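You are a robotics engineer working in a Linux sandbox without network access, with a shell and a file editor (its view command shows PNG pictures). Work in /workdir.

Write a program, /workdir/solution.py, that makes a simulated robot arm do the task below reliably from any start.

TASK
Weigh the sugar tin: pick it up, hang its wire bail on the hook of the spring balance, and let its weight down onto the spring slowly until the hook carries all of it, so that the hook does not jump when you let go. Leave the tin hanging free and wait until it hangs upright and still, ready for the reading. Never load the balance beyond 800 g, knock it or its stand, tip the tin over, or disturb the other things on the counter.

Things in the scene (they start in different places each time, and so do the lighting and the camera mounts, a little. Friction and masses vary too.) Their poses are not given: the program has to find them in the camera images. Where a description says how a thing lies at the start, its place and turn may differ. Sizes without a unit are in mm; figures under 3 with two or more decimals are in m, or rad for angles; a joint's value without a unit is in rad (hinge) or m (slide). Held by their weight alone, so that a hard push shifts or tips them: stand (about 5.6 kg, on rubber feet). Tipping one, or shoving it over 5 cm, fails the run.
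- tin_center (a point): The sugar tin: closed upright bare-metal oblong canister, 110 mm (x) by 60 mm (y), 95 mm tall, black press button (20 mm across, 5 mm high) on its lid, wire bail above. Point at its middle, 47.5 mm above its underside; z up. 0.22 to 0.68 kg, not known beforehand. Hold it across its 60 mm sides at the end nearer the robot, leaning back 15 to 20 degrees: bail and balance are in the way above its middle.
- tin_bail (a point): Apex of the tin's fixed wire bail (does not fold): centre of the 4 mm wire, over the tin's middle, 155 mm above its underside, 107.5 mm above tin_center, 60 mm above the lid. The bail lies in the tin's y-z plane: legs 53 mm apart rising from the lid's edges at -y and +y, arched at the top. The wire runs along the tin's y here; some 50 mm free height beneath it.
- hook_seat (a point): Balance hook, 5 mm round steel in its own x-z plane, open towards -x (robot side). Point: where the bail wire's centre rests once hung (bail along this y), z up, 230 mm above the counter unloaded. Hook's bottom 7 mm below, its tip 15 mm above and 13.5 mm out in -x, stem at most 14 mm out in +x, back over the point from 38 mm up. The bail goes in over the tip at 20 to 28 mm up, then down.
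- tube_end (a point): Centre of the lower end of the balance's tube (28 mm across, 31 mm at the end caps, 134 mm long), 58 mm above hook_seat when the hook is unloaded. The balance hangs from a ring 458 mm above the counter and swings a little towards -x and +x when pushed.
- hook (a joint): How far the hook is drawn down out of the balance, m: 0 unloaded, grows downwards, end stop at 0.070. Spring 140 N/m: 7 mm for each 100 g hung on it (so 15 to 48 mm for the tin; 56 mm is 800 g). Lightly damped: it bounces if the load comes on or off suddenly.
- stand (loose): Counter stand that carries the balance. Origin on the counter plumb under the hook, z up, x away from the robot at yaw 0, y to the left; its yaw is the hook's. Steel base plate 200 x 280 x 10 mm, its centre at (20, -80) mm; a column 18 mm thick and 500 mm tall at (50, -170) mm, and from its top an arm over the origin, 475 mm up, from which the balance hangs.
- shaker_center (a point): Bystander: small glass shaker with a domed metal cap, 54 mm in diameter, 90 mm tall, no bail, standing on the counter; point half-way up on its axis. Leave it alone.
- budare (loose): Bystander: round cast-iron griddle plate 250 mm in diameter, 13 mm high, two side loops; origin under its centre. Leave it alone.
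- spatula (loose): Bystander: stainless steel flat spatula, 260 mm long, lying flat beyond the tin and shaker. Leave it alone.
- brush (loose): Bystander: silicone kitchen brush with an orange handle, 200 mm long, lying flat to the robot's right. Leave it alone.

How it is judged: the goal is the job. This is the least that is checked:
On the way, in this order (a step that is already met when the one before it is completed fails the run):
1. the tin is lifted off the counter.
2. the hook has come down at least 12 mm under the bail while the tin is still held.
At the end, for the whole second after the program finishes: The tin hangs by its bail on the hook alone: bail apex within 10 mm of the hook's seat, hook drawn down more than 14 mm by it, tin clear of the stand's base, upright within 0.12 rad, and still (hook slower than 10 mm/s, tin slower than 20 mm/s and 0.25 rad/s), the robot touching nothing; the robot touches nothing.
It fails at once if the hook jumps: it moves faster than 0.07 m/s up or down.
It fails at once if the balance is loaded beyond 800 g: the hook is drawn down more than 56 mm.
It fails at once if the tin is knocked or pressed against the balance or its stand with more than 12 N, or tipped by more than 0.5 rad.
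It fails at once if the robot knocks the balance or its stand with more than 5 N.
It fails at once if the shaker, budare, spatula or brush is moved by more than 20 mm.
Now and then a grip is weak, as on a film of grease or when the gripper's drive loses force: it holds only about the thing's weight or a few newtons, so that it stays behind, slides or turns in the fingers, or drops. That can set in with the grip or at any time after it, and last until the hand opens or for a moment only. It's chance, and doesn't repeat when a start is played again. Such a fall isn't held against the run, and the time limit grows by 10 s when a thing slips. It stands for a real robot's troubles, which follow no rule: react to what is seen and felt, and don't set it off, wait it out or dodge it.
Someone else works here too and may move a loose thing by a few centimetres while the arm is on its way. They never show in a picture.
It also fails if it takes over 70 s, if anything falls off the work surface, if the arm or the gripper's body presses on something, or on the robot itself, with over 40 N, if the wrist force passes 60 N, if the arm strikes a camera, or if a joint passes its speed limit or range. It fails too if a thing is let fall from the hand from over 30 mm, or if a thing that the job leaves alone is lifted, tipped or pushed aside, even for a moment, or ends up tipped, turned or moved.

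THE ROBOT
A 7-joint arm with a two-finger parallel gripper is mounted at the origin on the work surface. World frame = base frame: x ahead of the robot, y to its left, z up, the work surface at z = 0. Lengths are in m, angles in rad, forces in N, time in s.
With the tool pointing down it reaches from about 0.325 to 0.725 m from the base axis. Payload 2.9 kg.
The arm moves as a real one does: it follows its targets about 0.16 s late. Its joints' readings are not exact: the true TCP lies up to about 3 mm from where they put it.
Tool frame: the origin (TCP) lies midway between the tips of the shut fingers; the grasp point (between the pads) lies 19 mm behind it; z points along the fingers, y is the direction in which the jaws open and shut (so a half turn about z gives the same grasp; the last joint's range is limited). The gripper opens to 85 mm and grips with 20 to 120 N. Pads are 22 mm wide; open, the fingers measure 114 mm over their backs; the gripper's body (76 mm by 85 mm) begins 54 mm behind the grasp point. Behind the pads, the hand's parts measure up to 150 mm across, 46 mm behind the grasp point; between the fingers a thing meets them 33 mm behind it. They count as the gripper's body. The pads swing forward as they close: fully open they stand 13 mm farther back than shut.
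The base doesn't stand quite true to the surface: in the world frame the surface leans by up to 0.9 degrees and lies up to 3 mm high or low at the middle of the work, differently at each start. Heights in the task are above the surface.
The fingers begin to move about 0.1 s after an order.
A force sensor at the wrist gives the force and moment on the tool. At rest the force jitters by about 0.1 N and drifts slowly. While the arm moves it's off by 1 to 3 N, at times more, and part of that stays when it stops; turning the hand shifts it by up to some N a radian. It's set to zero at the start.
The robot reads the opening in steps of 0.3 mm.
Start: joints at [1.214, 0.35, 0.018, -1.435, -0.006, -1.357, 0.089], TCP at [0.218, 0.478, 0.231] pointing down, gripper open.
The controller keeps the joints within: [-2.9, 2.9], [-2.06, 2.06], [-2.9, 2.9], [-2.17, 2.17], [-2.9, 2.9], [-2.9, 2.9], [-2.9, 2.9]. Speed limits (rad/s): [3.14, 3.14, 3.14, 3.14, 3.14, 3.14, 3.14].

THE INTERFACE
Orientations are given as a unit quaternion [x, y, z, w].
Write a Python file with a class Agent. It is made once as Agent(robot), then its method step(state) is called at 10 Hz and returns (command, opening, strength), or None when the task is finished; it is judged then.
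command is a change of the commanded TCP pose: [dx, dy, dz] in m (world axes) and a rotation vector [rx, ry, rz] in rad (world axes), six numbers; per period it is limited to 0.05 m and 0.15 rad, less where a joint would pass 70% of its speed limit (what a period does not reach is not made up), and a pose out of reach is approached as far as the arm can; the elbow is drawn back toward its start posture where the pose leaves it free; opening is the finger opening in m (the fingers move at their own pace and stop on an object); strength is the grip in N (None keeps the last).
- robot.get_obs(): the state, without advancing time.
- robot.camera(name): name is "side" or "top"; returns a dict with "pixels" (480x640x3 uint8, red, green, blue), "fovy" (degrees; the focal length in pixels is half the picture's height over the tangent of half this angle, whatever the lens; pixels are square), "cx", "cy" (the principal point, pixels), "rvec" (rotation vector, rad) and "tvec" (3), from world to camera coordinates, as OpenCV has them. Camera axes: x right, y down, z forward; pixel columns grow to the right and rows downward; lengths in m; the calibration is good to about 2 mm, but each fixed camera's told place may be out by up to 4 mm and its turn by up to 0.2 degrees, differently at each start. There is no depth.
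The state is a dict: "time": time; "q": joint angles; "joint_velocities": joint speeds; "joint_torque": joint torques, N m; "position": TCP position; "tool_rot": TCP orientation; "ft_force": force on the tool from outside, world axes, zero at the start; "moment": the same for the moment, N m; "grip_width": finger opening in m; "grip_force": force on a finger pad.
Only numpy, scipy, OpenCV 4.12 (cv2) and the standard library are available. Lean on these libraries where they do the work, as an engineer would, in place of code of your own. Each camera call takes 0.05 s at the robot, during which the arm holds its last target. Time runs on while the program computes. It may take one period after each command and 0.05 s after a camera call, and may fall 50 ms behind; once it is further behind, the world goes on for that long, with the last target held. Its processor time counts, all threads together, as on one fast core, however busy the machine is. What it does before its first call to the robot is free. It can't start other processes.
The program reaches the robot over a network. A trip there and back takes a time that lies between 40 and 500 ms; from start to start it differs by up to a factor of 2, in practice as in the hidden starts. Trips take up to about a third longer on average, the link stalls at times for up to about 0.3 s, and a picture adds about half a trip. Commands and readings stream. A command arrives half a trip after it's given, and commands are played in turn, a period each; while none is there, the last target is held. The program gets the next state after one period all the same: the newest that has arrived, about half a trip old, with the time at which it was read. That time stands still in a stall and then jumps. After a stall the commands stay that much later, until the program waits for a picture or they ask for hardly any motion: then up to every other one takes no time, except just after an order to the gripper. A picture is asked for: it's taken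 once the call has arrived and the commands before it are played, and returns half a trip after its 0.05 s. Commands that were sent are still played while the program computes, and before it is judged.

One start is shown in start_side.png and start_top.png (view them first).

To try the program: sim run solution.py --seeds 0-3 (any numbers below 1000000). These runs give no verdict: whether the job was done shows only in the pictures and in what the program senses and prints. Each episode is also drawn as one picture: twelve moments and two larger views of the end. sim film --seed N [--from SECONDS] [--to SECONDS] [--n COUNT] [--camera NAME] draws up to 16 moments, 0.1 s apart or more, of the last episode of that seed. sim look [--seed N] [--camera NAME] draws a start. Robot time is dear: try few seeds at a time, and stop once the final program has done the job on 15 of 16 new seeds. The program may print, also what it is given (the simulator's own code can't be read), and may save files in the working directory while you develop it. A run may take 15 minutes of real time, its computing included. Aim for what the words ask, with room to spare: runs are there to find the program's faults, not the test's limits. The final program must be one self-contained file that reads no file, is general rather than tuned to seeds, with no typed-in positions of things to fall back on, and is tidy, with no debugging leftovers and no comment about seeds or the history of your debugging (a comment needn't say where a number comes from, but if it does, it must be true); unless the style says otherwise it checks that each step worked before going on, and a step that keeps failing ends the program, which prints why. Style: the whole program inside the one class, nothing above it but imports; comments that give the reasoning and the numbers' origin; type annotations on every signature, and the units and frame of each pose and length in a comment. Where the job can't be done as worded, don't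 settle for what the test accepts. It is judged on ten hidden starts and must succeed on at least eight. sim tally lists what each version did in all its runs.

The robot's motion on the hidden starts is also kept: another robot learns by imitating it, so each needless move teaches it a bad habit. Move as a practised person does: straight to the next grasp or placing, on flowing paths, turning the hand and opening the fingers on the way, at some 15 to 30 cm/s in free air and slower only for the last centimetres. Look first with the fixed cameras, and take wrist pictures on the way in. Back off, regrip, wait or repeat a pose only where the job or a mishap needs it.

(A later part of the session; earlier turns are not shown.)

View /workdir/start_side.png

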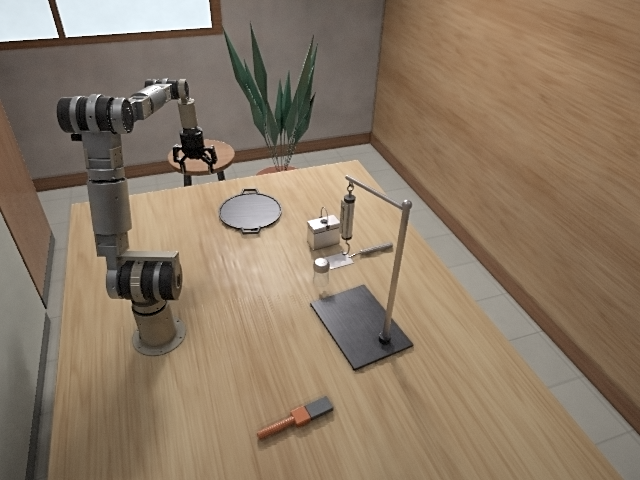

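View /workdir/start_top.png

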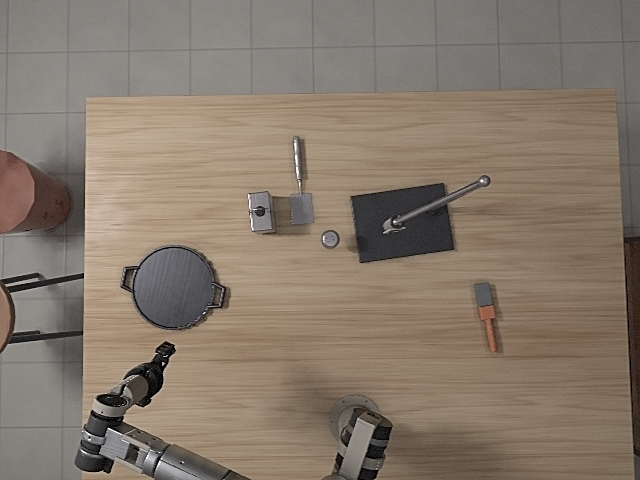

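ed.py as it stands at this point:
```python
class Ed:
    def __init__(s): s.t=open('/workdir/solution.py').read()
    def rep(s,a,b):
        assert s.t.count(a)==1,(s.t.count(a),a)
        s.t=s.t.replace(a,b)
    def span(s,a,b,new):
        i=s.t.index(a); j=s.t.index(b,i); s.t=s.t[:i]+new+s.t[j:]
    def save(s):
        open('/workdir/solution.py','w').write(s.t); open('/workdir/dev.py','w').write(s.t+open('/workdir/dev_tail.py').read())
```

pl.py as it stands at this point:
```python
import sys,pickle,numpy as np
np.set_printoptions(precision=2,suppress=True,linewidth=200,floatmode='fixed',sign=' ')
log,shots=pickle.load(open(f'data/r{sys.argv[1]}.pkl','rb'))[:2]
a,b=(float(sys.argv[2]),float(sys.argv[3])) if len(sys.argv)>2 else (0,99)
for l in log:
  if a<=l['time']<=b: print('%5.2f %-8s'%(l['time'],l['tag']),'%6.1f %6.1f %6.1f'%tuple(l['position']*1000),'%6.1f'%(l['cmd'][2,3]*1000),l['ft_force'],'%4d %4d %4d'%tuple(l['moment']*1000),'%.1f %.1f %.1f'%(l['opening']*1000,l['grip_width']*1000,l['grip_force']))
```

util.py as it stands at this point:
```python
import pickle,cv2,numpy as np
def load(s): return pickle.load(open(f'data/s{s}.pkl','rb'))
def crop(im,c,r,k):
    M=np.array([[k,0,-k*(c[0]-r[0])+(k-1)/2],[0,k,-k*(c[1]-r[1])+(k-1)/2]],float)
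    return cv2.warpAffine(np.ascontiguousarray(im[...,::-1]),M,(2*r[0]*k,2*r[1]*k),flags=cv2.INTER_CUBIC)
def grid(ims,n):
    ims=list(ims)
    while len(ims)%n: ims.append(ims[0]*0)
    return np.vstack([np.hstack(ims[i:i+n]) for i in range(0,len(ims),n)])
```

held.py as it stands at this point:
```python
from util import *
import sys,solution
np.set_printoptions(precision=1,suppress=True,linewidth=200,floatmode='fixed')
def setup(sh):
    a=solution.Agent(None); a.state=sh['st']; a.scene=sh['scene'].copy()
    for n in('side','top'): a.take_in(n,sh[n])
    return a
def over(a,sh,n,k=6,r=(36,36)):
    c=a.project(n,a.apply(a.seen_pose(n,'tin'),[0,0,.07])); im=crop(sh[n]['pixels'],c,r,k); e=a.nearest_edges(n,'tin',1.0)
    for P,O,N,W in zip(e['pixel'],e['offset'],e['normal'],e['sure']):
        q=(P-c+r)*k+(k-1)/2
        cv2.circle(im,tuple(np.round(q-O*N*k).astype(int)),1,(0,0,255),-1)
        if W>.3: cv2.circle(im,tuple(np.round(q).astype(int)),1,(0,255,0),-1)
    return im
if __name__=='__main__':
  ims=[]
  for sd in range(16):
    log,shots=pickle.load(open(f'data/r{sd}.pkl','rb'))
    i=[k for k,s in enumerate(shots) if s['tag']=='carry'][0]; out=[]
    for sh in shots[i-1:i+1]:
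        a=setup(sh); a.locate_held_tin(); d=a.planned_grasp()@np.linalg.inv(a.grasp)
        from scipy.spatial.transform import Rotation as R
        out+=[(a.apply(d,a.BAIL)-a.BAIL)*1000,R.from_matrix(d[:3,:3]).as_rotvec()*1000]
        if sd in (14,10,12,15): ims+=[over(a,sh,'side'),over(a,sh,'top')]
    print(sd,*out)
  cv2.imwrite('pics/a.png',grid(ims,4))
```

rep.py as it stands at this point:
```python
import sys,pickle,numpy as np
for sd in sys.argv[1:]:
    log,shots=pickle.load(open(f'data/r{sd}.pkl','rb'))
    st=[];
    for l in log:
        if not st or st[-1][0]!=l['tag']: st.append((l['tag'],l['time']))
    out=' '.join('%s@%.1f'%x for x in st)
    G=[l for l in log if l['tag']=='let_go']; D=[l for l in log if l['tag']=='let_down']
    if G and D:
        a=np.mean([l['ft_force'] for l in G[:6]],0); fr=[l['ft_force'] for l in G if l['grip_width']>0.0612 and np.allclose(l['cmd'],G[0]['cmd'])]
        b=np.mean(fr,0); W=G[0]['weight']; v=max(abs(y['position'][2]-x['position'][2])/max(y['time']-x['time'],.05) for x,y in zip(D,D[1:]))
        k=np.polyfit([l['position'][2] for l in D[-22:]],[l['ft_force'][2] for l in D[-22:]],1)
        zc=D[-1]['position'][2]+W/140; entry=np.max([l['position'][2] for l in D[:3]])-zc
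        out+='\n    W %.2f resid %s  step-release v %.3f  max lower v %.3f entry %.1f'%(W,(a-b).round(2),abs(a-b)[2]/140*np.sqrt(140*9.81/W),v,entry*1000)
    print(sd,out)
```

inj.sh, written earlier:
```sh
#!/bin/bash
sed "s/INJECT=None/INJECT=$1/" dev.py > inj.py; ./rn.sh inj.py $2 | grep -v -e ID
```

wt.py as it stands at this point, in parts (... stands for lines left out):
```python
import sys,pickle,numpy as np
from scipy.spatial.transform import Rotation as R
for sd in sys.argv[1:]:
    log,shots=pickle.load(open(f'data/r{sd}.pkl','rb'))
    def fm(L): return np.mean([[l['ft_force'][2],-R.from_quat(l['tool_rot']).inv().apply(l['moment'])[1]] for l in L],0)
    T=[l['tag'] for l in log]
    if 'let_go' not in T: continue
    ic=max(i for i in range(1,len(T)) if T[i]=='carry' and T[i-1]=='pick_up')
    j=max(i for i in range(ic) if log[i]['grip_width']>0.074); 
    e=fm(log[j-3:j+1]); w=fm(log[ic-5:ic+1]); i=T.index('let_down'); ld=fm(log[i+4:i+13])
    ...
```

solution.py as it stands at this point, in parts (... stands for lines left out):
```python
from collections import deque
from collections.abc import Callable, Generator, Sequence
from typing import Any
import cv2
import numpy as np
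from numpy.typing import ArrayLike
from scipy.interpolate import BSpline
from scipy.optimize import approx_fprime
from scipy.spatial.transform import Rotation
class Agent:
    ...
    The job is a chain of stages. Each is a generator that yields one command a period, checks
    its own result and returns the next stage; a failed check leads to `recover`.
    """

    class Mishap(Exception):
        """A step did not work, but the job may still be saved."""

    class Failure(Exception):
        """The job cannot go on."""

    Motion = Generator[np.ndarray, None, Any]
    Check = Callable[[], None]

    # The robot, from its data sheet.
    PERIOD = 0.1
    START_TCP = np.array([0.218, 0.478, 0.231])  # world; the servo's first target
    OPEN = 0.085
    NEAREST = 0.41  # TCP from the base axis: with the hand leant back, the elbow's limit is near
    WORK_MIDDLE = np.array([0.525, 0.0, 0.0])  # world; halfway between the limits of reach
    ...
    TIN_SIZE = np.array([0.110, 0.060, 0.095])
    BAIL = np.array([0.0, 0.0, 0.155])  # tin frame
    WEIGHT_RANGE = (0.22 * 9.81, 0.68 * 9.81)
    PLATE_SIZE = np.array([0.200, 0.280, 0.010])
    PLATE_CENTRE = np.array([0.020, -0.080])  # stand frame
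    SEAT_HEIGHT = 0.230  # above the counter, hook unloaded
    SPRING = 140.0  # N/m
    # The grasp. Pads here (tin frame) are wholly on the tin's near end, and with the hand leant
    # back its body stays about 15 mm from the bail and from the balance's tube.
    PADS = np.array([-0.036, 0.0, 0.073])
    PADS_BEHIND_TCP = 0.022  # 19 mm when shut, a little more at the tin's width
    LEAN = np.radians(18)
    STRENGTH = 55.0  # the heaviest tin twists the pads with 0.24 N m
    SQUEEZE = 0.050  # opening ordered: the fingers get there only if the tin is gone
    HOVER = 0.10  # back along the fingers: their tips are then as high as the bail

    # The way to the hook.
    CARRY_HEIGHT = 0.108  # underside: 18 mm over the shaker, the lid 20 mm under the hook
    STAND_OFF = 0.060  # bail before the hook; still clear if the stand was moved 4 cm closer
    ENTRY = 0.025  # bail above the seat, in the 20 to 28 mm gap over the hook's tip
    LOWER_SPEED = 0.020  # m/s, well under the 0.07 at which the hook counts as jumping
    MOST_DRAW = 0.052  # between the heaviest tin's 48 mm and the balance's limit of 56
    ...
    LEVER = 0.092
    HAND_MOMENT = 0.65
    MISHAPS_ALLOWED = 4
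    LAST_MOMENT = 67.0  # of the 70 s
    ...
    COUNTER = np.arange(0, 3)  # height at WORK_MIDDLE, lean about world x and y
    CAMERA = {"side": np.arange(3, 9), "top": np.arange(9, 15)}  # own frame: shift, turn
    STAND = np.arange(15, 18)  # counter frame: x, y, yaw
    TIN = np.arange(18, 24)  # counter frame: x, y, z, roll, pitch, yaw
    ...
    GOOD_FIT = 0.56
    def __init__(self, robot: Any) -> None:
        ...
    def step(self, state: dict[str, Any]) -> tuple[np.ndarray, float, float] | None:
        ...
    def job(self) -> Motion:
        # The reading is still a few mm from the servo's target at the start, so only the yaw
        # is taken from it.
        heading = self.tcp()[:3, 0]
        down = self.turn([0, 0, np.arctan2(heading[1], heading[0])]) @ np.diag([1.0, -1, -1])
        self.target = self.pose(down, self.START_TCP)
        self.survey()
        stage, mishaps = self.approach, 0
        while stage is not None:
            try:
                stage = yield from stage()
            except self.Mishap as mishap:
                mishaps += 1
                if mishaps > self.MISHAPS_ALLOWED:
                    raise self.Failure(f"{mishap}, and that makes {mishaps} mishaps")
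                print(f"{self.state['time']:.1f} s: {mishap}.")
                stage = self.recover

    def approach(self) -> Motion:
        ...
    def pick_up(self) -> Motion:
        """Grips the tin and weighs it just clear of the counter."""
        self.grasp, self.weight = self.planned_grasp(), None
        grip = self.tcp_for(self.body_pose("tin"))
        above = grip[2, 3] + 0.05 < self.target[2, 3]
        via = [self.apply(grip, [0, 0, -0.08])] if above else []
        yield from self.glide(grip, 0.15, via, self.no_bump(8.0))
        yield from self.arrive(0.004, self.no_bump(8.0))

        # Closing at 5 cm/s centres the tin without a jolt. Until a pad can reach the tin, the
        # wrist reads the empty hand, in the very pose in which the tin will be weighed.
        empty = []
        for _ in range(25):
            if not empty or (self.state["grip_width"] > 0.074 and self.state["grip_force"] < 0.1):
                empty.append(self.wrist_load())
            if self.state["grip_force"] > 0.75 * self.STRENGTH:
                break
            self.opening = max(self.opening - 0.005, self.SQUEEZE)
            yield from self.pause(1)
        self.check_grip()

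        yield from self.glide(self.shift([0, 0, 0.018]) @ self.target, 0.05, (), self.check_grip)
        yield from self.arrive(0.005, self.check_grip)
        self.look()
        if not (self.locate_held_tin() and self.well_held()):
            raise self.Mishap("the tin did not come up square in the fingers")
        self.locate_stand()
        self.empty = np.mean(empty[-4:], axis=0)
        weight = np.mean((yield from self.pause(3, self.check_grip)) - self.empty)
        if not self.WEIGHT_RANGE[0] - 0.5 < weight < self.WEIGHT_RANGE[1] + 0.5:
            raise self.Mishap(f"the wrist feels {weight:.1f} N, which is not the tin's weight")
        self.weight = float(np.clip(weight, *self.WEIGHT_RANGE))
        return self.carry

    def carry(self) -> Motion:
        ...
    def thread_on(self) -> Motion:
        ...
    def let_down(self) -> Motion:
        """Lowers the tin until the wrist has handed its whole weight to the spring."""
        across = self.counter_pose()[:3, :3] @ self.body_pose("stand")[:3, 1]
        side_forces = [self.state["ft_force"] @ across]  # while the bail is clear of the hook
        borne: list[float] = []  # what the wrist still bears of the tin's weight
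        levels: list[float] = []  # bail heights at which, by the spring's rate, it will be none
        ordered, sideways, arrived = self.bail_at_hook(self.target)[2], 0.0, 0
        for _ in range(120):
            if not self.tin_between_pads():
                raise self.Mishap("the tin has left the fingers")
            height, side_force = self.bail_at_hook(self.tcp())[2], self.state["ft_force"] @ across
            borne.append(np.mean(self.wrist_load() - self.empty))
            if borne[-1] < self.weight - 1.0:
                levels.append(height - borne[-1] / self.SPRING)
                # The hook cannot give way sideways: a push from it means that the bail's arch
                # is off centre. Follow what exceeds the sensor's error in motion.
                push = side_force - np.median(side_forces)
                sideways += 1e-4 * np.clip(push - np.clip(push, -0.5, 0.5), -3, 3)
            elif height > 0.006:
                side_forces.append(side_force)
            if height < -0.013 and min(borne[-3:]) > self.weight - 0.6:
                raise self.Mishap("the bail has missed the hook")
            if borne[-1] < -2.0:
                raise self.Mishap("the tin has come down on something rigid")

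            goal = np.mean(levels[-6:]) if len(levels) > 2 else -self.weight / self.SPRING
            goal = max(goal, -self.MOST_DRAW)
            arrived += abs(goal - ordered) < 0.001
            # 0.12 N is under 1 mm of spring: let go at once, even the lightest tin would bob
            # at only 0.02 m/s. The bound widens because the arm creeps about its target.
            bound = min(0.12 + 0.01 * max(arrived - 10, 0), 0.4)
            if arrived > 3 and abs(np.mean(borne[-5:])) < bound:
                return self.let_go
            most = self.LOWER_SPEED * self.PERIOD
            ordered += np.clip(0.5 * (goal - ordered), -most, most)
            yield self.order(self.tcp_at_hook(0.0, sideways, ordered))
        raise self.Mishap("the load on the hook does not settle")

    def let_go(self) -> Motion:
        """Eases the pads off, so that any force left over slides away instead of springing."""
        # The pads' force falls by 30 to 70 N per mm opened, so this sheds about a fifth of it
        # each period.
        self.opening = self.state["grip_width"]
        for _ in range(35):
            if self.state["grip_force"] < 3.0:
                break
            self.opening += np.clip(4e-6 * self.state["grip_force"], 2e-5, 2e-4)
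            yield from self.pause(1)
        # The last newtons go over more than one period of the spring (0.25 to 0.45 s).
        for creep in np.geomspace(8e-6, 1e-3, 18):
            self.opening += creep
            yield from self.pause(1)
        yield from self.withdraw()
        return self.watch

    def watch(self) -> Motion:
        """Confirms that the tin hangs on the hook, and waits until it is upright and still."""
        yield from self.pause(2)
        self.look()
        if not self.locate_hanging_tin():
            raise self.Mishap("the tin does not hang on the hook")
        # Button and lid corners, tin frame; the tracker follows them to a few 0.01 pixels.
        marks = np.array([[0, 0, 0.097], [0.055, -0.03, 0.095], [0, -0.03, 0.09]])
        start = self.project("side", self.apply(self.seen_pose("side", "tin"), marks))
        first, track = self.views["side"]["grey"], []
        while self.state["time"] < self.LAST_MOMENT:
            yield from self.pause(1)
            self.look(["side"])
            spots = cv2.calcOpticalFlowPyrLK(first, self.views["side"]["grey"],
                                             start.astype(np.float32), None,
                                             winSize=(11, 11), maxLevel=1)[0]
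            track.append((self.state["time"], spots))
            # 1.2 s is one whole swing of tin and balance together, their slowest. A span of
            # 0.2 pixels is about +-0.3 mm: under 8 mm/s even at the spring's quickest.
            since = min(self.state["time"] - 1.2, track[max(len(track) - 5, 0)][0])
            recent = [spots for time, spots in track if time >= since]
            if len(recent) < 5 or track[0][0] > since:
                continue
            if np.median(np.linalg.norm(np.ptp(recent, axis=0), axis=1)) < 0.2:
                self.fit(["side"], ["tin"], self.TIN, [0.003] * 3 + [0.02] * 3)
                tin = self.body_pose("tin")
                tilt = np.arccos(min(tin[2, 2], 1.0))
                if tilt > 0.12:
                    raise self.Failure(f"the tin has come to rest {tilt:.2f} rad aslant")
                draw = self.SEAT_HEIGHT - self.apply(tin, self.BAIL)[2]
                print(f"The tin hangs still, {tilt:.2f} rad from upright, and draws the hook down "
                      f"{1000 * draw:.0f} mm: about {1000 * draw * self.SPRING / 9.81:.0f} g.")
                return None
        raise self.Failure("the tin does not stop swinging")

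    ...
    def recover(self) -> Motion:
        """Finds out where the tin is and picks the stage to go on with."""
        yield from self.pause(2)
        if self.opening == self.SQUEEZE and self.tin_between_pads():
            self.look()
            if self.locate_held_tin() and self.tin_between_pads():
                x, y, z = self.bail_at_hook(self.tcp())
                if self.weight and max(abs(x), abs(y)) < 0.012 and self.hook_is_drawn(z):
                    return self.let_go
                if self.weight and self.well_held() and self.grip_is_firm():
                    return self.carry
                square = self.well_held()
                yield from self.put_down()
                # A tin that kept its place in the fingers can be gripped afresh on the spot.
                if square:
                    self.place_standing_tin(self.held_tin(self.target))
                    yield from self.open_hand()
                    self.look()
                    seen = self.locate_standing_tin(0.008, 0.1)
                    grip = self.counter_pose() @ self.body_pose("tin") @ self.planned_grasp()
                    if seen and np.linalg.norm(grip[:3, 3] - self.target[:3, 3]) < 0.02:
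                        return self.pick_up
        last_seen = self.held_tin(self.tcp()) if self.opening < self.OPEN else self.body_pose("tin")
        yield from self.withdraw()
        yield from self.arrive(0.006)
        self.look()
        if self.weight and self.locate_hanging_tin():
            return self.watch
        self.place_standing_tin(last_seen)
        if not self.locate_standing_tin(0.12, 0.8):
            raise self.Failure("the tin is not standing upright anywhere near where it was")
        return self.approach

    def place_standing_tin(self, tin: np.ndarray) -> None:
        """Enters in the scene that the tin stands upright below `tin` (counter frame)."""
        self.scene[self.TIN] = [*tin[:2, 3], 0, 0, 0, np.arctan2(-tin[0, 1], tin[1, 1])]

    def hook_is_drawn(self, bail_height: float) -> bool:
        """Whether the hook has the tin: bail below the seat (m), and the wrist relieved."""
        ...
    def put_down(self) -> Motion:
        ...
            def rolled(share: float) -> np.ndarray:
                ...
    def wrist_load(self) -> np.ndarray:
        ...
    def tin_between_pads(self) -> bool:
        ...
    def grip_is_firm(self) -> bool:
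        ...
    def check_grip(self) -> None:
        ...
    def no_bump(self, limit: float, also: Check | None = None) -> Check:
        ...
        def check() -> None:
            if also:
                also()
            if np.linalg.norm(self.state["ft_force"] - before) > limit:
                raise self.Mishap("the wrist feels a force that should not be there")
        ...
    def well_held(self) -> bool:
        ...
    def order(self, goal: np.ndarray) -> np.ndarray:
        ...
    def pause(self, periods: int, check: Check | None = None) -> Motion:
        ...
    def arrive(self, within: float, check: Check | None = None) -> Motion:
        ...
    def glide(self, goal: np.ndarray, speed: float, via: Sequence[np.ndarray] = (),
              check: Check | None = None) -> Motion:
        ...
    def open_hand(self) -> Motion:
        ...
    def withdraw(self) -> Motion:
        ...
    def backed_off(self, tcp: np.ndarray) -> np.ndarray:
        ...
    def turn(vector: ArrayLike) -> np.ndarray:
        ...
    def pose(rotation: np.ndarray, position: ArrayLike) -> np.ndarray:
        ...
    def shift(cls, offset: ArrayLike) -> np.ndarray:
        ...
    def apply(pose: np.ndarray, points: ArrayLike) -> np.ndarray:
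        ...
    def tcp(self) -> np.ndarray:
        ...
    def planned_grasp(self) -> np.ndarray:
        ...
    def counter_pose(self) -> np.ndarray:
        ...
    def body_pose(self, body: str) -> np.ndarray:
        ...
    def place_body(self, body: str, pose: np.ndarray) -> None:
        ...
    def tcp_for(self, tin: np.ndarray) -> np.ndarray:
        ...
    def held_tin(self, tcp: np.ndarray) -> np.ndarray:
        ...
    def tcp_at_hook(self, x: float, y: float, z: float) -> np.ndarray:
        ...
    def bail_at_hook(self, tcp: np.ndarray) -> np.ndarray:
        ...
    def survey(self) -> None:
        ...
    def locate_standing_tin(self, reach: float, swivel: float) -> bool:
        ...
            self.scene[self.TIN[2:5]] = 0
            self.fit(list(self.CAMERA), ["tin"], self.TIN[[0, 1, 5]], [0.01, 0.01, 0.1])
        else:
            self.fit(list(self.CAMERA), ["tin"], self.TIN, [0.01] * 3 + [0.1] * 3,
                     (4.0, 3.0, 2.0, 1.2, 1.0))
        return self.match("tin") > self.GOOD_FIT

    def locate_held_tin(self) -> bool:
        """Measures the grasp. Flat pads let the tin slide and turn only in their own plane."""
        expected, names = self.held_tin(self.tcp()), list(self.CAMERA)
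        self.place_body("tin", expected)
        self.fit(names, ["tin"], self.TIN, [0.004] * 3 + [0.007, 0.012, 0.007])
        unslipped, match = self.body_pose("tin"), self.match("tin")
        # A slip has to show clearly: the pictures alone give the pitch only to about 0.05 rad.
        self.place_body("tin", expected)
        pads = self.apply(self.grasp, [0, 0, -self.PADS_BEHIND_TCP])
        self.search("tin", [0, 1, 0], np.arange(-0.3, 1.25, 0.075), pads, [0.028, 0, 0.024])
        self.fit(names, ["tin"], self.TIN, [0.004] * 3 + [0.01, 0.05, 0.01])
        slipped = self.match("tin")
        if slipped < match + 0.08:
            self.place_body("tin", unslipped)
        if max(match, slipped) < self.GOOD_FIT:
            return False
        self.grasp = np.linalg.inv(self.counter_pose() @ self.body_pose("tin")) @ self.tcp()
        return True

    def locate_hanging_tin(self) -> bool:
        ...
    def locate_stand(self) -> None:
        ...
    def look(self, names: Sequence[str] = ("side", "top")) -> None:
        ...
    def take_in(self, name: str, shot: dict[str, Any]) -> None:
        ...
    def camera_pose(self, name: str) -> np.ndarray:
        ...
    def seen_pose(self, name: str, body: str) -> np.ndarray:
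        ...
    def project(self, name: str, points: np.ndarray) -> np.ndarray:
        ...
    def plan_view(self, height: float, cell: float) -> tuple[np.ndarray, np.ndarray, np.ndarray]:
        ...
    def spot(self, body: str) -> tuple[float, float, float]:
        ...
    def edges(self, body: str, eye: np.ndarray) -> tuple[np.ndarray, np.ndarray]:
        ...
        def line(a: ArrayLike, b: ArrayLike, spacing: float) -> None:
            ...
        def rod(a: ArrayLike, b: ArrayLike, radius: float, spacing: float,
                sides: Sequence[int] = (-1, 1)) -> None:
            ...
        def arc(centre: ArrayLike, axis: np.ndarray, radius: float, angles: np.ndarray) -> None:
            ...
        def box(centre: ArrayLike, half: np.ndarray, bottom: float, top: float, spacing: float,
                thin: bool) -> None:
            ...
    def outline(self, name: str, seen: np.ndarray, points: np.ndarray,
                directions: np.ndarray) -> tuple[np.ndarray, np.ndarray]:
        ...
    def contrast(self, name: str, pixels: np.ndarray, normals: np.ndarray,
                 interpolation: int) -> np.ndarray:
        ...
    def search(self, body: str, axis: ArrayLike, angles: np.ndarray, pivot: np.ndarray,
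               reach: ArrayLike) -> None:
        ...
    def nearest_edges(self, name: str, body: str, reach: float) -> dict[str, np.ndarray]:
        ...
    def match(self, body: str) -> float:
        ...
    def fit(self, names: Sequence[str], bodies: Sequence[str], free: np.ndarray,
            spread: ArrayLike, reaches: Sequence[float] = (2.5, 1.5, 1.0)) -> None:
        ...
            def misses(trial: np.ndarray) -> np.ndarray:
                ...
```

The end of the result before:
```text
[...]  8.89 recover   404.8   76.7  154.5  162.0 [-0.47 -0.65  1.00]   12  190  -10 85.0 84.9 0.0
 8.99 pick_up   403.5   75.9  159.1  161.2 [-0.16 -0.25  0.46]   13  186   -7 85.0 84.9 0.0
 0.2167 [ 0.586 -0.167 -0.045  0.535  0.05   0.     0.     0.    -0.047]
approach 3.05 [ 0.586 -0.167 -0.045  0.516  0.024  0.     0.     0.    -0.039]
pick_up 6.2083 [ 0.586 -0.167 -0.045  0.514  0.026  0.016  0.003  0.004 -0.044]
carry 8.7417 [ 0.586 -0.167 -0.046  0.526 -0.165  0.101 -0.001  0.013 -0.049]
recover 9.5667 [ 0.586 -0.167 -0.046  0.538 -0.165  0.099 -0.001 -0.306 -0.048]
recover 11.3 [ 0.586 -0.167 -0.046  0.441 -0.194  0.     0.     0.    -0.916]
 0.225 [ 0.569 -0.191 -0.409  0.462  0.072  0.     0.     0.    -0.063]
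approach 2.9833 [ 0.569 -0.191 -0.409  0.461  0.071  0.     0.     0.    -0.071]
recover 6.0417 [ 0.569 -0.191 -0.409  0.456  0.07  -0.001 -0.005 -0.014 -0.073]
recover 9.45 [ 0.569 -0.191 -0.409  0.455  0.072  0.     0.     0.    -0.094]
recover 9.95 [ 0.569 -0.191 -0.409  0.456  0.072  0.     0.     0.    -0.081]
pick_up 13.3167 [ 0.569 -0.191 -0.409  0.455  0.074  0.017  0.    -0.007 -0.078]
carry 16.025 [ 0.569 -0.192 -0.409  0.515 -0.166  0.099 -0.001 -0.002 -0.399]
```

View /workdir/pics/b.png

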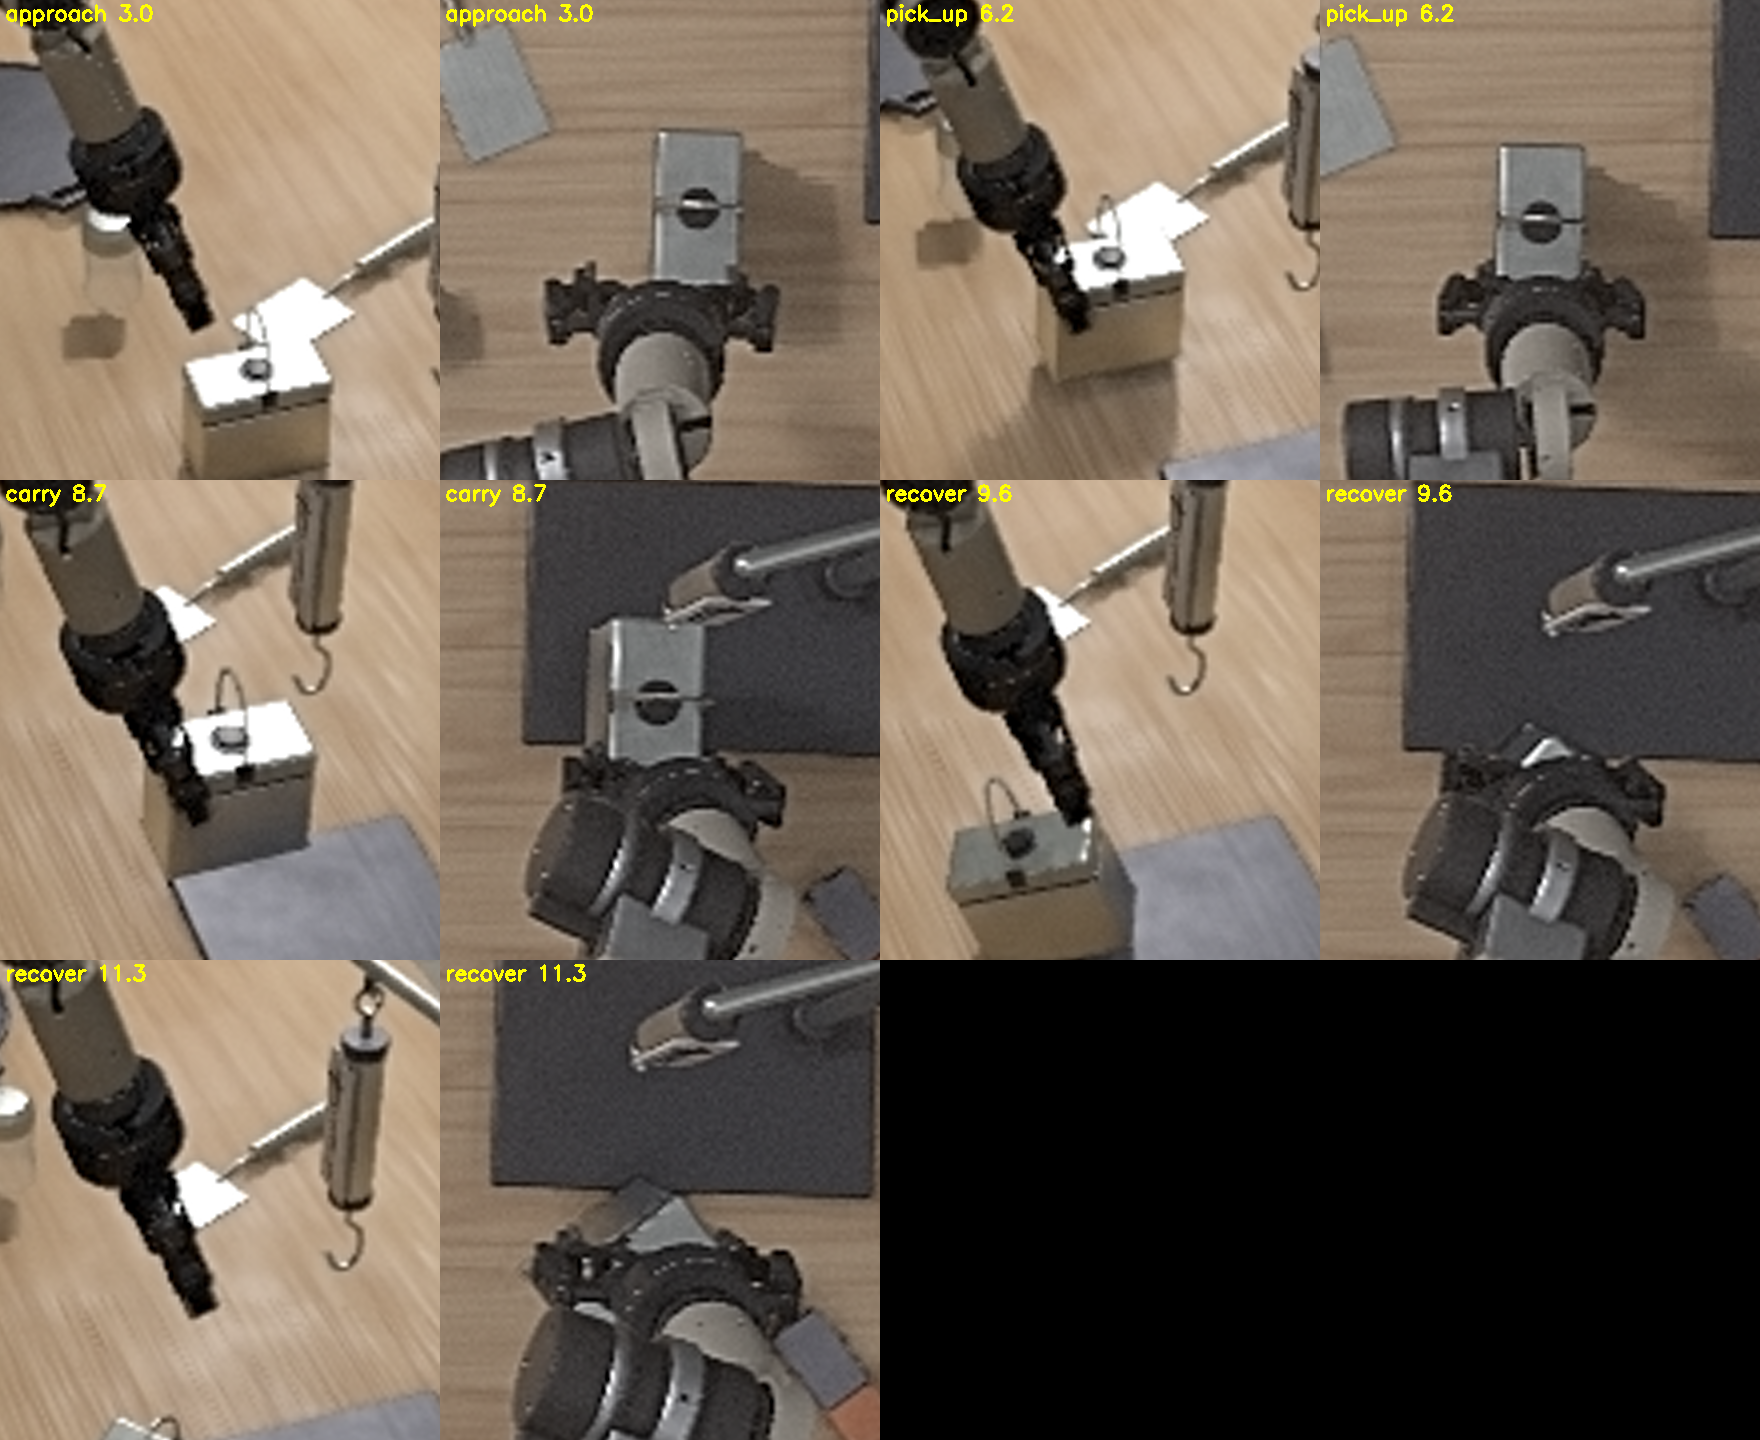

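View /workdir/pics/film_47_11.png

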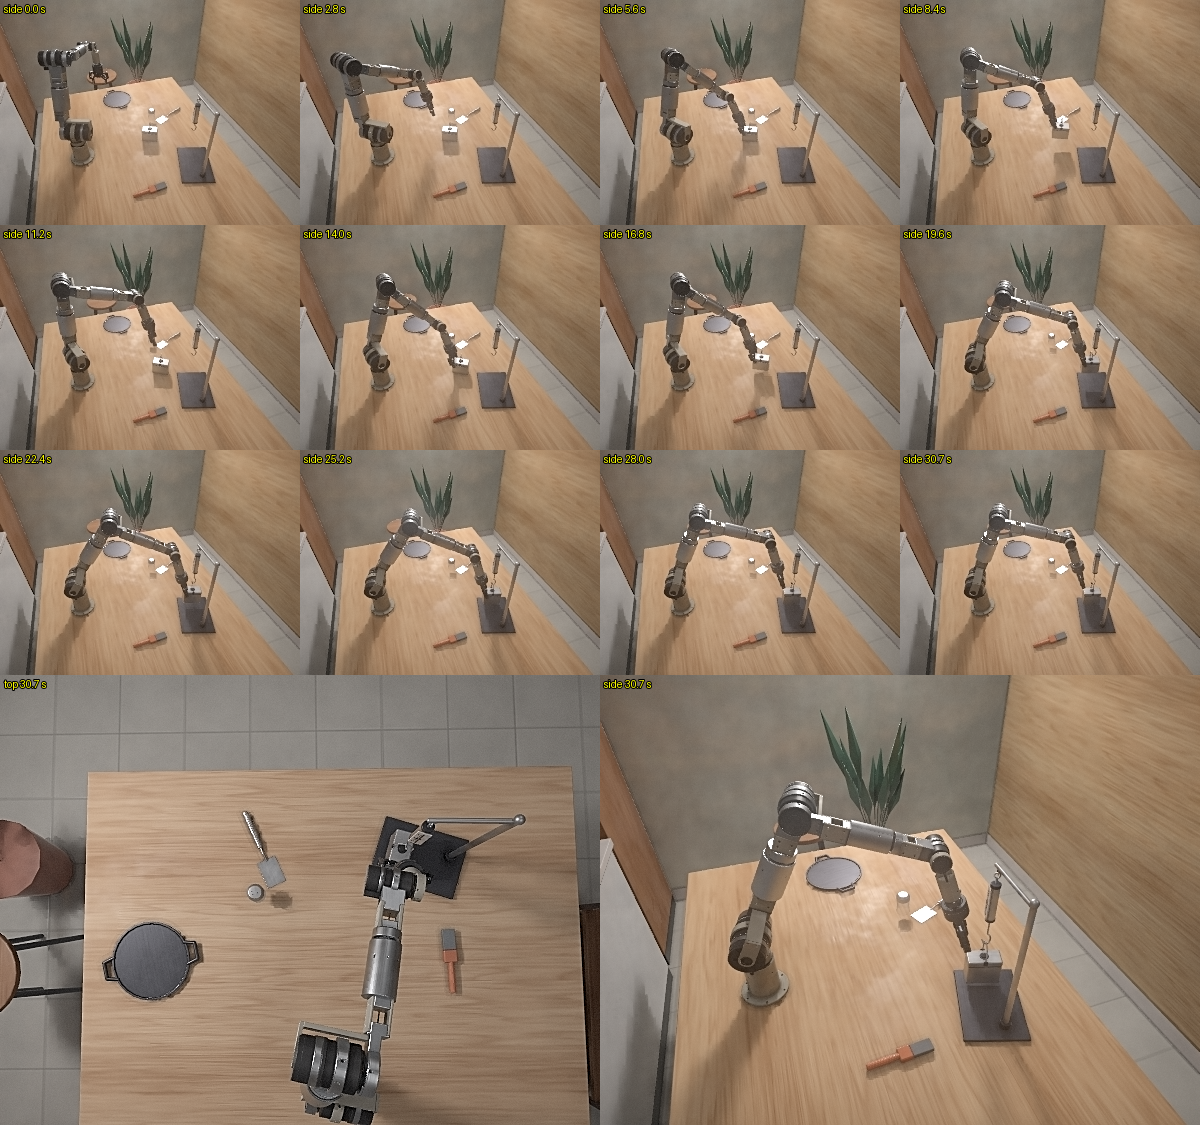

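```bash
cd /workdir; python3 - <<'E'
from ed import Ed
e=Ed(); rep=e.rep
rep("""                square = self.well_held()
""","""                upright = abs(self.scene[self.TIN][4]) < 0.15
""")
rep("""A tin that kept its place in the fingers can be gripped afresh on the spot.
                if square:""","""A tin that did not turn in the fingers can be gripped afresh on the spot.
                if upright:""")
rep("self.target[:3, 3]) < 0.02:\n                        return","self.target[:3, 3]) < 0.03:\n                        return")
e.span("        self.place_standing_tin(last_seen)\n","    def place_standing_tin",'''        if not self.locate_fallen_tin(last_seen):
            # The arm may be hiding it from the top camera: swing away from the stand's column.
            aside = self.pose(self.turn([0, 0, 0.35]), [0, 0, 0.03]) @ self.target
            yield from self.glide(aside, 0.25, (), self.no_bump(5.0))
            yield from self.arrive(0.015)
            self.look()
            if not self.locate_fallen_tin(last_seen):
                raise self.Failure("the tin is not standing upright anywhere near where it was")
        return self.approach

''')
rep("""    def locate_held_tin""",'''    def locate_fallen_tin(self, last_seen: np.ndarray) -> bool:
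        """Looks for the tin, upright at any yaw, around below `last_seen` (counter frame)."""
        self.place_standing_tin(last_seen)
        if not self.locate_standing_tin(0.12, 1.6):
            return False
        # Its two ends are alike: let x point away from the robot.
        tin = self.body_pose("tin")
        if tin[:2, 0] @ tin[:2, 3] < 0:
            self.place_body("tin", tin @ np.diag([-1.0, -1, 1, 1]))
        return True

    def locate_held_tin''')
e.save()
E
python3 pl.py 15 19 26 | cut -c1-100; cat > sw2.py <<'E'
from util import *
import sys,solution
np.set_printoptions(precision=2,suppress=True,linewidth=200,floatmode='fixed',sign=' ')
for sd in sys.argv[1:]:
    log,shots=pickle.load(open(f'data/r{sd}.pkl','rb'))
    w=[s for s in shots if s['tag'] in('watch',)]; a=solution.Agent(None); a.state=w[0]['st']; a.scene=w[0]['fit_tin'].copy(); a.take_in('side',w[0]['side'])
    pts=a.project('side',a.apply(a.seen_pose('side','tin'),np.array([[0, 0, 0.097], [0.055, -0.03, 0.095], [0, -0.03, 0.09]]))).astype(np.float32)
    g0=cv2.cvtColor(w[0]['side']['pixels'],cv2.COLOR_RGB2GRAY); print(sd, 'bail in stand',a.apply(np.linalg.inv(a.body_pose('stand'))@a.body_pose('tin'),a.BAIL)*1000)
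    for s in w:
        q,_,_=cv2.calcOpticalFlowPyrLK(g0,cv2.cvtColor(s['side']['pixels'],cv2.COLOR_RGB2GRAY),pts,None,winSize=(11,11),maxLevel=1)
        print('%.2f'%s['st']['time'],(q-pts).ravel())
E
python3 sw2.py 15 2 14
```

```text
19.09 let_down  544.9 -180.7  122.5  115.9 [-0.03 -0.18 -5.21]  281  609   -1 50.0 59.4 60.5
19.19 let_down  544.9 -180.7  120.5  113.9 [-0.12 -0.26 -4.56]  266  612    0 50.0 59.4 60.5
19.29 let_down  544.9 -180.7  118.5  111.9 [-0.41 -0.21 -4.34]  237  570    0 50.0 59.4 60.5
19.39 let_down  544.9 -180.8  116.6  109.9 [ 0.01 -0.12 -3.92]  204  562   -3 50.0 59.4 60.6
19.49 let_down  544.8 -180.9  114.6  107.9 [ 0.20 -0.47 -3.88]  187  538  -42 50.0 59.4 60.6
19.59 let_down  544.8 -180.9  112.6  105.9 [-0.50 -0.62 -3.76]  179  530  -70 50.0 59.4 60.7
19.69 let_down  544.8 -180.9  110.6  103.9 [-0.17 -0.65 -3.25]  143  501  -55 50.0 59.4 60.7
19.79 let_down  544.8 -181.0  108.6  101.9 [-0.51 -0.84 -2.95]  141  502  -59 50.0 59.4 60.8
19.89 let_down  544.8 -181.0  106.6   99.9 [-0.32 -0.74 -2.88]  139  470  -65 50.0 59.4 60.8
19.99 let_down  544.9 -180.9  104.6   97.9 [-0.31 -0.64 -2.43]  108  441  -61 50.0 59.4 60.8
20.09 let_down  544.8 -180.9  102.6   95.9 [-0.18 -0.52 -2.24]  116  418  -53 50.0 59.4 60.8
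20.19 let_down  544.8 -180.9  100.6   93.9 [-0.27 -0.68 -1.81]  103  387  -60 50.0 59.4 60.9
20.29 let_down  544.8 -180.9   98.6   91.9 [-0.15 -0.46 -1.75]   93  375  -42 50.0 59.4 60.9
20.39 let_down  544.8 -181.0   96.6   89.9 [ 0.00 -0.62 -1.55]   78  347  -72 50.0 59.4 60.9
20.49 let_down  544.8 -180.9   94.6   87.9 [ 0.00 -0.73 -0.74]   93  318  -74 50.0 59.4 61.0
20.59 let_down  544.8 -180.9   92.6   86.2 [-0.02 -1.10 -0.59]   80  290  -66 50.0 59.4 61.0
20.69 let_down  544.8 -180.9   90.6   85.3 [-0.39 -0.95 -0.35]   77  289  -68 50.0 59.4 61.0
20.79 let_down  544.8 -180.8   88.7   84.8 [-0.15 -0.96 -0.14]   50  267  -82 50.0 59.4 61.0
20.89 let_down  544.7 -180.8   87.1   84.6 [-0.18 -1.05 -0.06]   41  237  -72 50.0 59.4 61.1
20.99 let_down  544.7 -180.8   86.1   84.5 [-0.44 -0.85  0.06]   45  212  -72 50.0 59.4 61.1
21.09 let_down  544.6 -181.1   85.5   84.3 [-0.38 -1.08 -0.10]   19  225  -82 50.0 59.4 61.1
21.19 let_down  544.4 -181.6   85.1   83.9 [-0.40 -1.06  0.18]   47  248  -73 50.0 59.4 61.1
21.29 let_down  544.2 -182.0   84.8   83.7 [-0.10 -0.79  0.23]   63  217  -49 50.0 59.4 61.1
21.39 let_down  544.2 -182.0   84.6   83.5 [-0.28 -1.09  0.25]   48  225  -77 50.0 59.4 61.1
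21.49 let_down  544.2 -182.0   84.3   83.3 [-0.16 -0.95  0.24]   34  194  -76 50.0 59.4 61.1
21.59 let_down  544.1 -181.9   84.0   83.2 [-0.42 -1.81  0.26]  -21  234 -156 50.0 59.4 61.2
21.69 let_go    544.1 -181.8   83.8   83.2 [-0.80 -2.50  0.45]  -96  240 -213 59.6 59.4 61.2
21.79 let_go    544.1 -181.7   83.6   83.2 [-1.03 -2.73  0.25] -151  282 -260 59.8 59.4 61.3
21.88 let_go    544.1 -181.6   83.4   83.2 [-1.16 -2.79  0.40] -132  275 -267 60.0 59.4 61.3
21.99 let_go    544.1 -181.3   83.1   83.2 [-1.10 -3.06  0.42] -159  278 -301 60.1 60.0 26.0
22.09 let_go    544.1 -181.2   82.9   83.2 [-1.29 -3.10  0.57] -164  289 -278 60.2 60.0 15.4
22.19 let_go    544.1 -181.1   82.8   83.2 [-1.48 -3.52  0.38] -175  285 -305 60.2 60.0 10.6
22.29 let_go    544.2 -181.0   82.6   83.2 [-1.23 -3.36  0.59] -175  278 -304 60.2 60.3 8.0
22.39 let_go    544.2 -180.9   82.5   83.2 [-1.26 -3.44  0.59] -171  285 -312 60.3 60.3 6.4
22.49 let_go    544.1 -180.9   82.3   83.2 [-1.33 -3.33  0.68] -192  274 -310 60.3 60.3 5.3
22.59 let_go    544.2 -180.7   82.2   83.2 [-1.16 -3.27  0.59] -180  270 -293 60.3 60.3 4.6
22.69 let_go    544.1 -180.7   82.0   83.2 [-1.39 -3.07  0.61] -161  268 -277 60.3 60.3 4.2
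22.79 let_go    544.1 -180.7   81.9   83.2 [-1.33 -2.87  0.75] -178  273 -282 60.3 60.3 3.8
22.89 let_go    544.2 -180.6   82.3   83.2 [-1.47 -2.60  0.71] -152  305 -254 60.4 60.3 3.6
22.99 let_go    544.5 -180.7   82.8   83.2 [-1.05 -2.67  0.69] -130  257 -256 60.4 60.3 3.6
23.09 let_go    544.5 -180.7   83.1   83.2 [-1.03 -2.60  0.54] -129  277 -244 60.4 60.3 3.4
23.19 let_go    544.5 -180.6   83.3   83.2 [-0.89 -2.37  0.49] -122  275 -219 60.4 60.3 3.2
23.29 let_go    544.6 -180.7   83.4   83.2 [-0.88 -2.26  0.47] -104  259 -222 60.4 60.3 3.0
23.39 let_go    544.5 -180.6   83.4   83.2 [-0.89 -2.04  0.41] -106  259 -179 60.4 60.3 2.8
23.49 let_go    544.6 -180.6   83.5   83.2 [-0.94 -2.03  0.31]  -95  246 -195 60.5 60.6 2.6
23.58 let_go    544.5 -180.6   83.5   83.2 [-0.82 -1.94  0.29]  -70  255 -178 60.5 60.6 2.5
23.69 let_go    544.5 -180.6   83.4   83.2 [-0.75 -1.93  0.31]  -69  253 -168 60.5 60.6 2.3
23.79 let_go    544.5 -180.6   83.4   83.2 [-0.78 -1.69  0.27]  -50  240 -146 60.5 60.6 2.1
23.89 let_go    544.5 -180.6   83.5   83.2 [-0.70 -1.57  0.25]  -49  245 -133 60.6 60.6 1.9
23.99 let_go    544.5 -180.6   83.4   83.2 [-0.54 -1.20  0.31]  -24  230 -126 60.6 60.6 1.6
24.09 let_go    544.6 -180.5   83.4   83.2 [-0.59 -1.14  0.07]  -12  231 -114 60.7 60.6 1.3
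24.18 let_go    544.8 -180.5   83.5   83.2 [-0.39 -0.96  0.36]    0  201  -78 60.8 60.6 1.1
24.29 let_go    544.7 -180.6   83.5   83.2 [-0.41 -0.98  0.18]    0  211  -88 61.0 60.6 1.3
24.39 let_go    544.6 -180.7   83.5   83.2 [-0.38 -0.61  0.35]    5  200  -53 61.1 60.9 0.7
24.49 let_go    544.6 -180.6   83.5   83.2 [-0.30 -0.55  0.10]   38  204  -41 61.4 60.9 0.5
24.59 let_go    544.7 -180.6   83.5   83.2 [-0.30 -0.23  0.17]   60  220   -8 61.7 61.2 0.1
24.69 let_go    544.8 -180.2   83.5   83.2 [-0.08 -0.19  0.29]   51  208  -14 62.1 61.5 0.1
24.79 let_go    545.0 -179.5   83.5   83.2 [-0.14 -0.34 -0.17]   45  223  -34 62.7 61.8 0.2
24.89 let_go    545.2 -178.7   83.5   83.2 [-0.21 -0.42  0.04]   40  261  -18 63.4 62.1 0.2
24.99 let_go    545.5 -177.7   83.5   83.2 [ 0.24 -0.61 -0.01]   32  211  -28 64.4 62.7 0.3
25.09 let_go    545.5 -178.0   83.5   83.2 [ 0.09 -0.03 -0.06]   82  185   -4 85.0 63.3 0.0
25.19 let_go    545.1 -179.5   83.6   83.2 [ 0.31  0.06  0.47]   81  175    0 85.0 64.4 0.0
25.29 let_go    544.9 -180.4   83.7   84.0 [ 0.07 -0.05  0.36]   74  176   -1 85.0 69.2 0.0
25.39 let_go    544.8 -180.5   83.6   87.7 [ 0.53 -0.25  0.45]   56  159    1 85.0 82.3 0.0
25.49 let_go    544.4 -180.7   83.6   95.6 [ 0.30 -0.22  0.21]   74  184  -14 85.0 84.9 0.0
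25.59 let_go    544.8 -180.9   85.4  107.9 [ 0.97 -0.39  0.08]   73  129   -6 85.0 84.9 0.0
25.68 let_go    543.2 -180.7   88.8  122.9 [-0.05 -0.61 -0.35]   72  170    4 85.0 84.9 0.0
25.79 let_go    540.2 -179.5   96.6  138.8 [ 0.10 -0.34  0.30]   61  168  -21 85.0 84.9 0.0
25.89 let_go    536.2 -176.9  107.3  153.8 [ 0.17  0.05  0.14]  112  153  -13 85.0 84.9 0.0
25.96 let_go    532.3 -175.9  115.7  166.1 [ 0.06 -0.15 -0.32]   78  163    2 85.0 84.9 0.0
15 bail in stand [   0.90    0.99  189.54]
26.88 [ 0.00  0.00  0.00  0.00  0.00  0.00]
27.10 [ 0.05 -0.38 -0.01 -0.46 -0.06 -0.23]
27.32 [-0.03 -0.13 -0.02 -0.16  0.29 -0.09]
27.54 [ 0.04 -0.16  0.01 -0.11  0.31 -0.10]
27.83 [ 0.02 -0.35 -0.03 -0.38 -0.05 -0.21]
28.05 [-0.06 -0.17  0.01 -0.17  0.27 -0.08]
28.28 [ 0.02 -0.18  0.04 -0.31  0.38 -0.17]
28.52 [-0.02 -0.26 -0.04 -0.34  0.11 -0.17]
28.73 [ 0.12 -0.10  0.01 -0.15  0.03 -0.05]
28.96 [ 0.03 -0.17  0.03 -0.28  0.38 -0.17]
29.18 [ 0.04 -0.23 -0.02 -0.32 -0.03 -0.17]
29.40 [ 0.06 -0.21  0.01 -0.16  0.01 -0.09]
29.62 [ 0.12 -0.22  0.03 -0.21  0.14 -0.13]
29.85 [ 0.08 -0.22  0.01 -0.21  0.06 -0.12]
2 bail in stand [ -0.62  -1.23 186.52]
21.25 [ 0.00  0.00  0.00  0.00  0.00  0.00]
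21.47 [ 0.04 -0.36 -0.23 -0.01 -0.41 -0.12]
21.68 [-0.12 -0.54 -0.28  0.02 -0.76 -0.21]
21.90 [ 0.10  0.02 -0.06  0.16  0.01 -0.01]
22.12 [ 0.01 -0.31 -0.24 -0.04 -0.19 -0.10]
22.34 [-0.09 -0.52 -0.29 -0.02 -0.41 -0.13]
22.55 [ 0.10 -0.02 -0.06  0.13 -0.05 -0.00]
22.77 [ 0.03 -0.24 -0.16  0.01 -0.20 -0.07]
22.98 [-0.10 -0.47 -0.23  0.11 -0.20 -0.25]
23.20 [-0.05  0.00 -0.02 -0.02 -0.04 -0.03]
23.43 [ 0.04 -0.16 -0.12  0.03 -0.22 -0.04]
23.63 [-0.07 -0.43 -0.20  0.13 -0.18 -0.22]
23.86 [ 0.05 -0.09 -0.18  0.08 -0.12 -0.05]
24.07 [-0.00 -0.17 -0.13  0.01 -0.19 -0.05]
24.33 [-0.07 -0.42 -0.23  0.10 -0.09 -0.23]
24.55 [-0.05 -0.13 -0.20  0.11 -0.15 -0.07]
24.76 [-0.01 -0.15 -0.18  0.13 -0.17 -0.10]
24.98 [-0.08 -0.37 -0.22  0.09 -0.08 -0.17]
25.27 [-0.05 -0.11 -0.18  0.12 -0.13 -0.07]
14 bail in stand [   1.35    0.80  214.34]
19.52 [ 0.00  0.00  0.00  0.00  0.00  0.00]
19.77 [-0.21 -0.07 -0.02  0.01  0.00 -0.00]
20.02 [-0.22 -0.08  0.01 -0.01  0.01  0.00]
20.26 [-0.21 -0.07 -0.00 -0.00  0.02 -0.00]
20.63 [-0.21 -0.07 -0.02  0.00 -0.01  0.00]
20.88 [-0.21 -0.07 -0.01  0.00  0.00 -0.01]
21.12 [-0.21 -0.06  0.00  0.00  0.01 -0.00]
```

```bash
cd /workdir; python3 - <<'E'
from ed import Ed
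e=Ed(); rep=e.rep
rep("""    class Failure(""",'''    class Bump(Mishap):
        """The hand or the tin has run into something."""

    class Failure(''')
rep("""                stage = self.recover
""","""                if isinstance(mishap, self.Bump):  # the target runs ahead: stop pressing
                    yield self.order(self.tcp())
                stage = self.recover
""")
rep('self.Mishap("the wrist feels a force that should not be there")','self.Bump("the wrist feels a force that should not be there")')
rep('self.Mishap("the tin has come down on something rigid")','self.Bump("the tin has come down on something rigid")')
rep("HOVER = 0.10  # back along the fingers: their tips are then as high as the bail","HOVER = 0.09  # back along the fingers: their tips then clear the lid by 5 cm")
rep("""            yield from self.pause(1)
            self.look(["side"])
""","""            self.look(["side"])
""")
e.save()
E
cat > mv.py <<'E'
from held import *
import time
rng=np.random.default_rng(0)
for sd in range(16):
    log,shots=pickle.load(open(f'data/r{sd}.pkl','rb')); c=[s for s in shots if s['tag']=='carry']
    if not c: continue
    a=setup(c[0]); ref=a.scene[15:18].copy(); out=[]
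    for k in range(4):
        a.scene[15:18]=ref+rng.uniform(-1,1,3)*[.04,.04,.05*k]
        try: a.locate_stand(); out.append((a.scene[15:18]-ref)*1000)
        except Exception as ex: out.append('FAIL')
    print(sd,*out)
E
python3 mv.py; ./inj.sh "('thread_on',0.4,0.4,0.0605)" 13; ./inj.sh "('let_down',2.0,99,0.06032)" 12; python3 rep.py 12 13
```

```text
0 [ 0.3  0.0 -1.3] [ 0.3  0.0 -0.9] [ 0.3  0.0 -1.1] [ 11.0  -1.6 -64.8]
1 [ 0.1  0.1 -0.4] [ 0.0  0.1 -0.5] [ 0.1  0.1 -2.8] [ 0.0  0.1 -0.0]
2 [ 0.4 -0.0 -1.1] [ 0.3 -0.0 -1.0] [ 0.5  0.0 -1.9] [ 0.5  0.0 -1.7]
3 [ 0.2  0.2 -1.6] [ 0.3  0.2 -1.9] [ 0.3  0.2 -2.1] [ 0.2  0.2 -1.4]
5 [ 0.2  0.1 -0.7] [ 0.2  0.1 -0.8] [ 0.2  0.1 -0.7] [ 10.0   0.9 -55.9]
6 [ 0.3  0.1 -2.1] [ 0.3  0.1 -2.8] [ 0.3  0.2 -2.9] [-8.1 -3.4 52.9]
7 [ 0.3  0.1 -1.0] [0.1 0.1 0.1] [ 0.1  0.1 -0.1] [-0.1  0.1  1.2]
8 [ 0.1  0.1 -1.7] [ 0.1  0.1 -1.4] [ 0.2  0.2 -2.9] [-0.3  0.0 27.4]
9 [ 0.0 -0.1  0.3] [ 0.0 -0.1 -0.0] [ 0.2 -0.0 -1.1] [-1.9 -0.5 13.4]
10 [ 0.3  0.1 -1.3] [ 0.5  0.0 -2.5] [-0.1  0.1  0.9] FAIL
11 [ 0.1 -0.0 -0.4] [ 0.1 -0.0 -0.7] [ 0.2 -0.0 -0.8] [ 0.1 -0.1 -0.2]
12 [ 0.1  0.0 -0.1] [0.1 0.0 0.1] [ 0.1  0.0 -0.2] [  2.9  -0.4 -16.6]
13 [ 0.3  0.1 -1.7] [ 0.2  0.1 -0.9] [ 0.8  0.1 -4.9] [-0.2 -0.0  1.3]
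14 [ 0.2  0.1 -0.7] [ 0.2  0.1 -0.7] [ 0.1  0.1 -0.1] [ 0.1  0.0 -0.0]
15 [ 0.3  0.1 -0.9] [ 0.7  0.3 -3.0] [0.0 0.0 0.4] [-0.3  0.2  2.4]
seed 13: ran (33.67 s, 0.97 s of it while the program computed)
  peaks (forces smoothed over 0.04 s; joint_speed as a share of its limit): {'wrist_N': 7.21, 'joint_speed': 0.85}; upsets: ['tin was moved 32 mm at 2.2 s']
  printed:
    9.2 s: the grip has gone weak.
    The tin hangs still, 0.03 rad from upright, and draws the hook down 46 mm: about 652 g.
    t0.79 s0.80 t0.82 t0.80 t0.80 s0.80 s0.78 t0.90 t0.90 t0.10 t0.21 t0.18 t0.87 t0.88 t0.89 t0.88 s0.79 s0.79 t0.90 t0.90 t0.86
seed 13 drawn, picture: /workdir/pics/film_50_13.png
1 run
seed 12: ran (23.08 s, 0.32 s of it while the program computed)
  peaks (forces smoothed over 0.04 s; joint_speed as a share of its limit): {'wrist_N': 8.32, 'joint_speed': 0.22}
  printed:
    The tin hangs still, 0.01 rad from upright, and draws the hook down 45 mm: about 638 g.
    t0.74 s0.80 t0.73 t0.78 t0.80 s0.80 s0.78 t0.83 t0.83 t0.86
seed 12 drawn, picture: /workdir/pics/film_51_12.png
1 run
12 approach@0.0 pick_up@2.9 carry@6.7 thread_on@9.6 let_down@11.3 let_go@15.7 watch@19.9
    W 6.48 resid [ 0.11 -0.07 -0.2 ]  step-release v 0.021  max lower v 0.029 entry 23.1
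13 approach@0.0 pick_up@2.9 carry@6.6 thread_on@8.5 recover@9.2 approach@11.1 pick_up@13.3 carry@17.5 thread_on@19.3 let_down@21.0 let_go@25.3 watch@30.5
    W 6.67 resid [-0.08  0.96 -0.23]  step-release v 0.023  max lower v 0.025 entry 20.2
```

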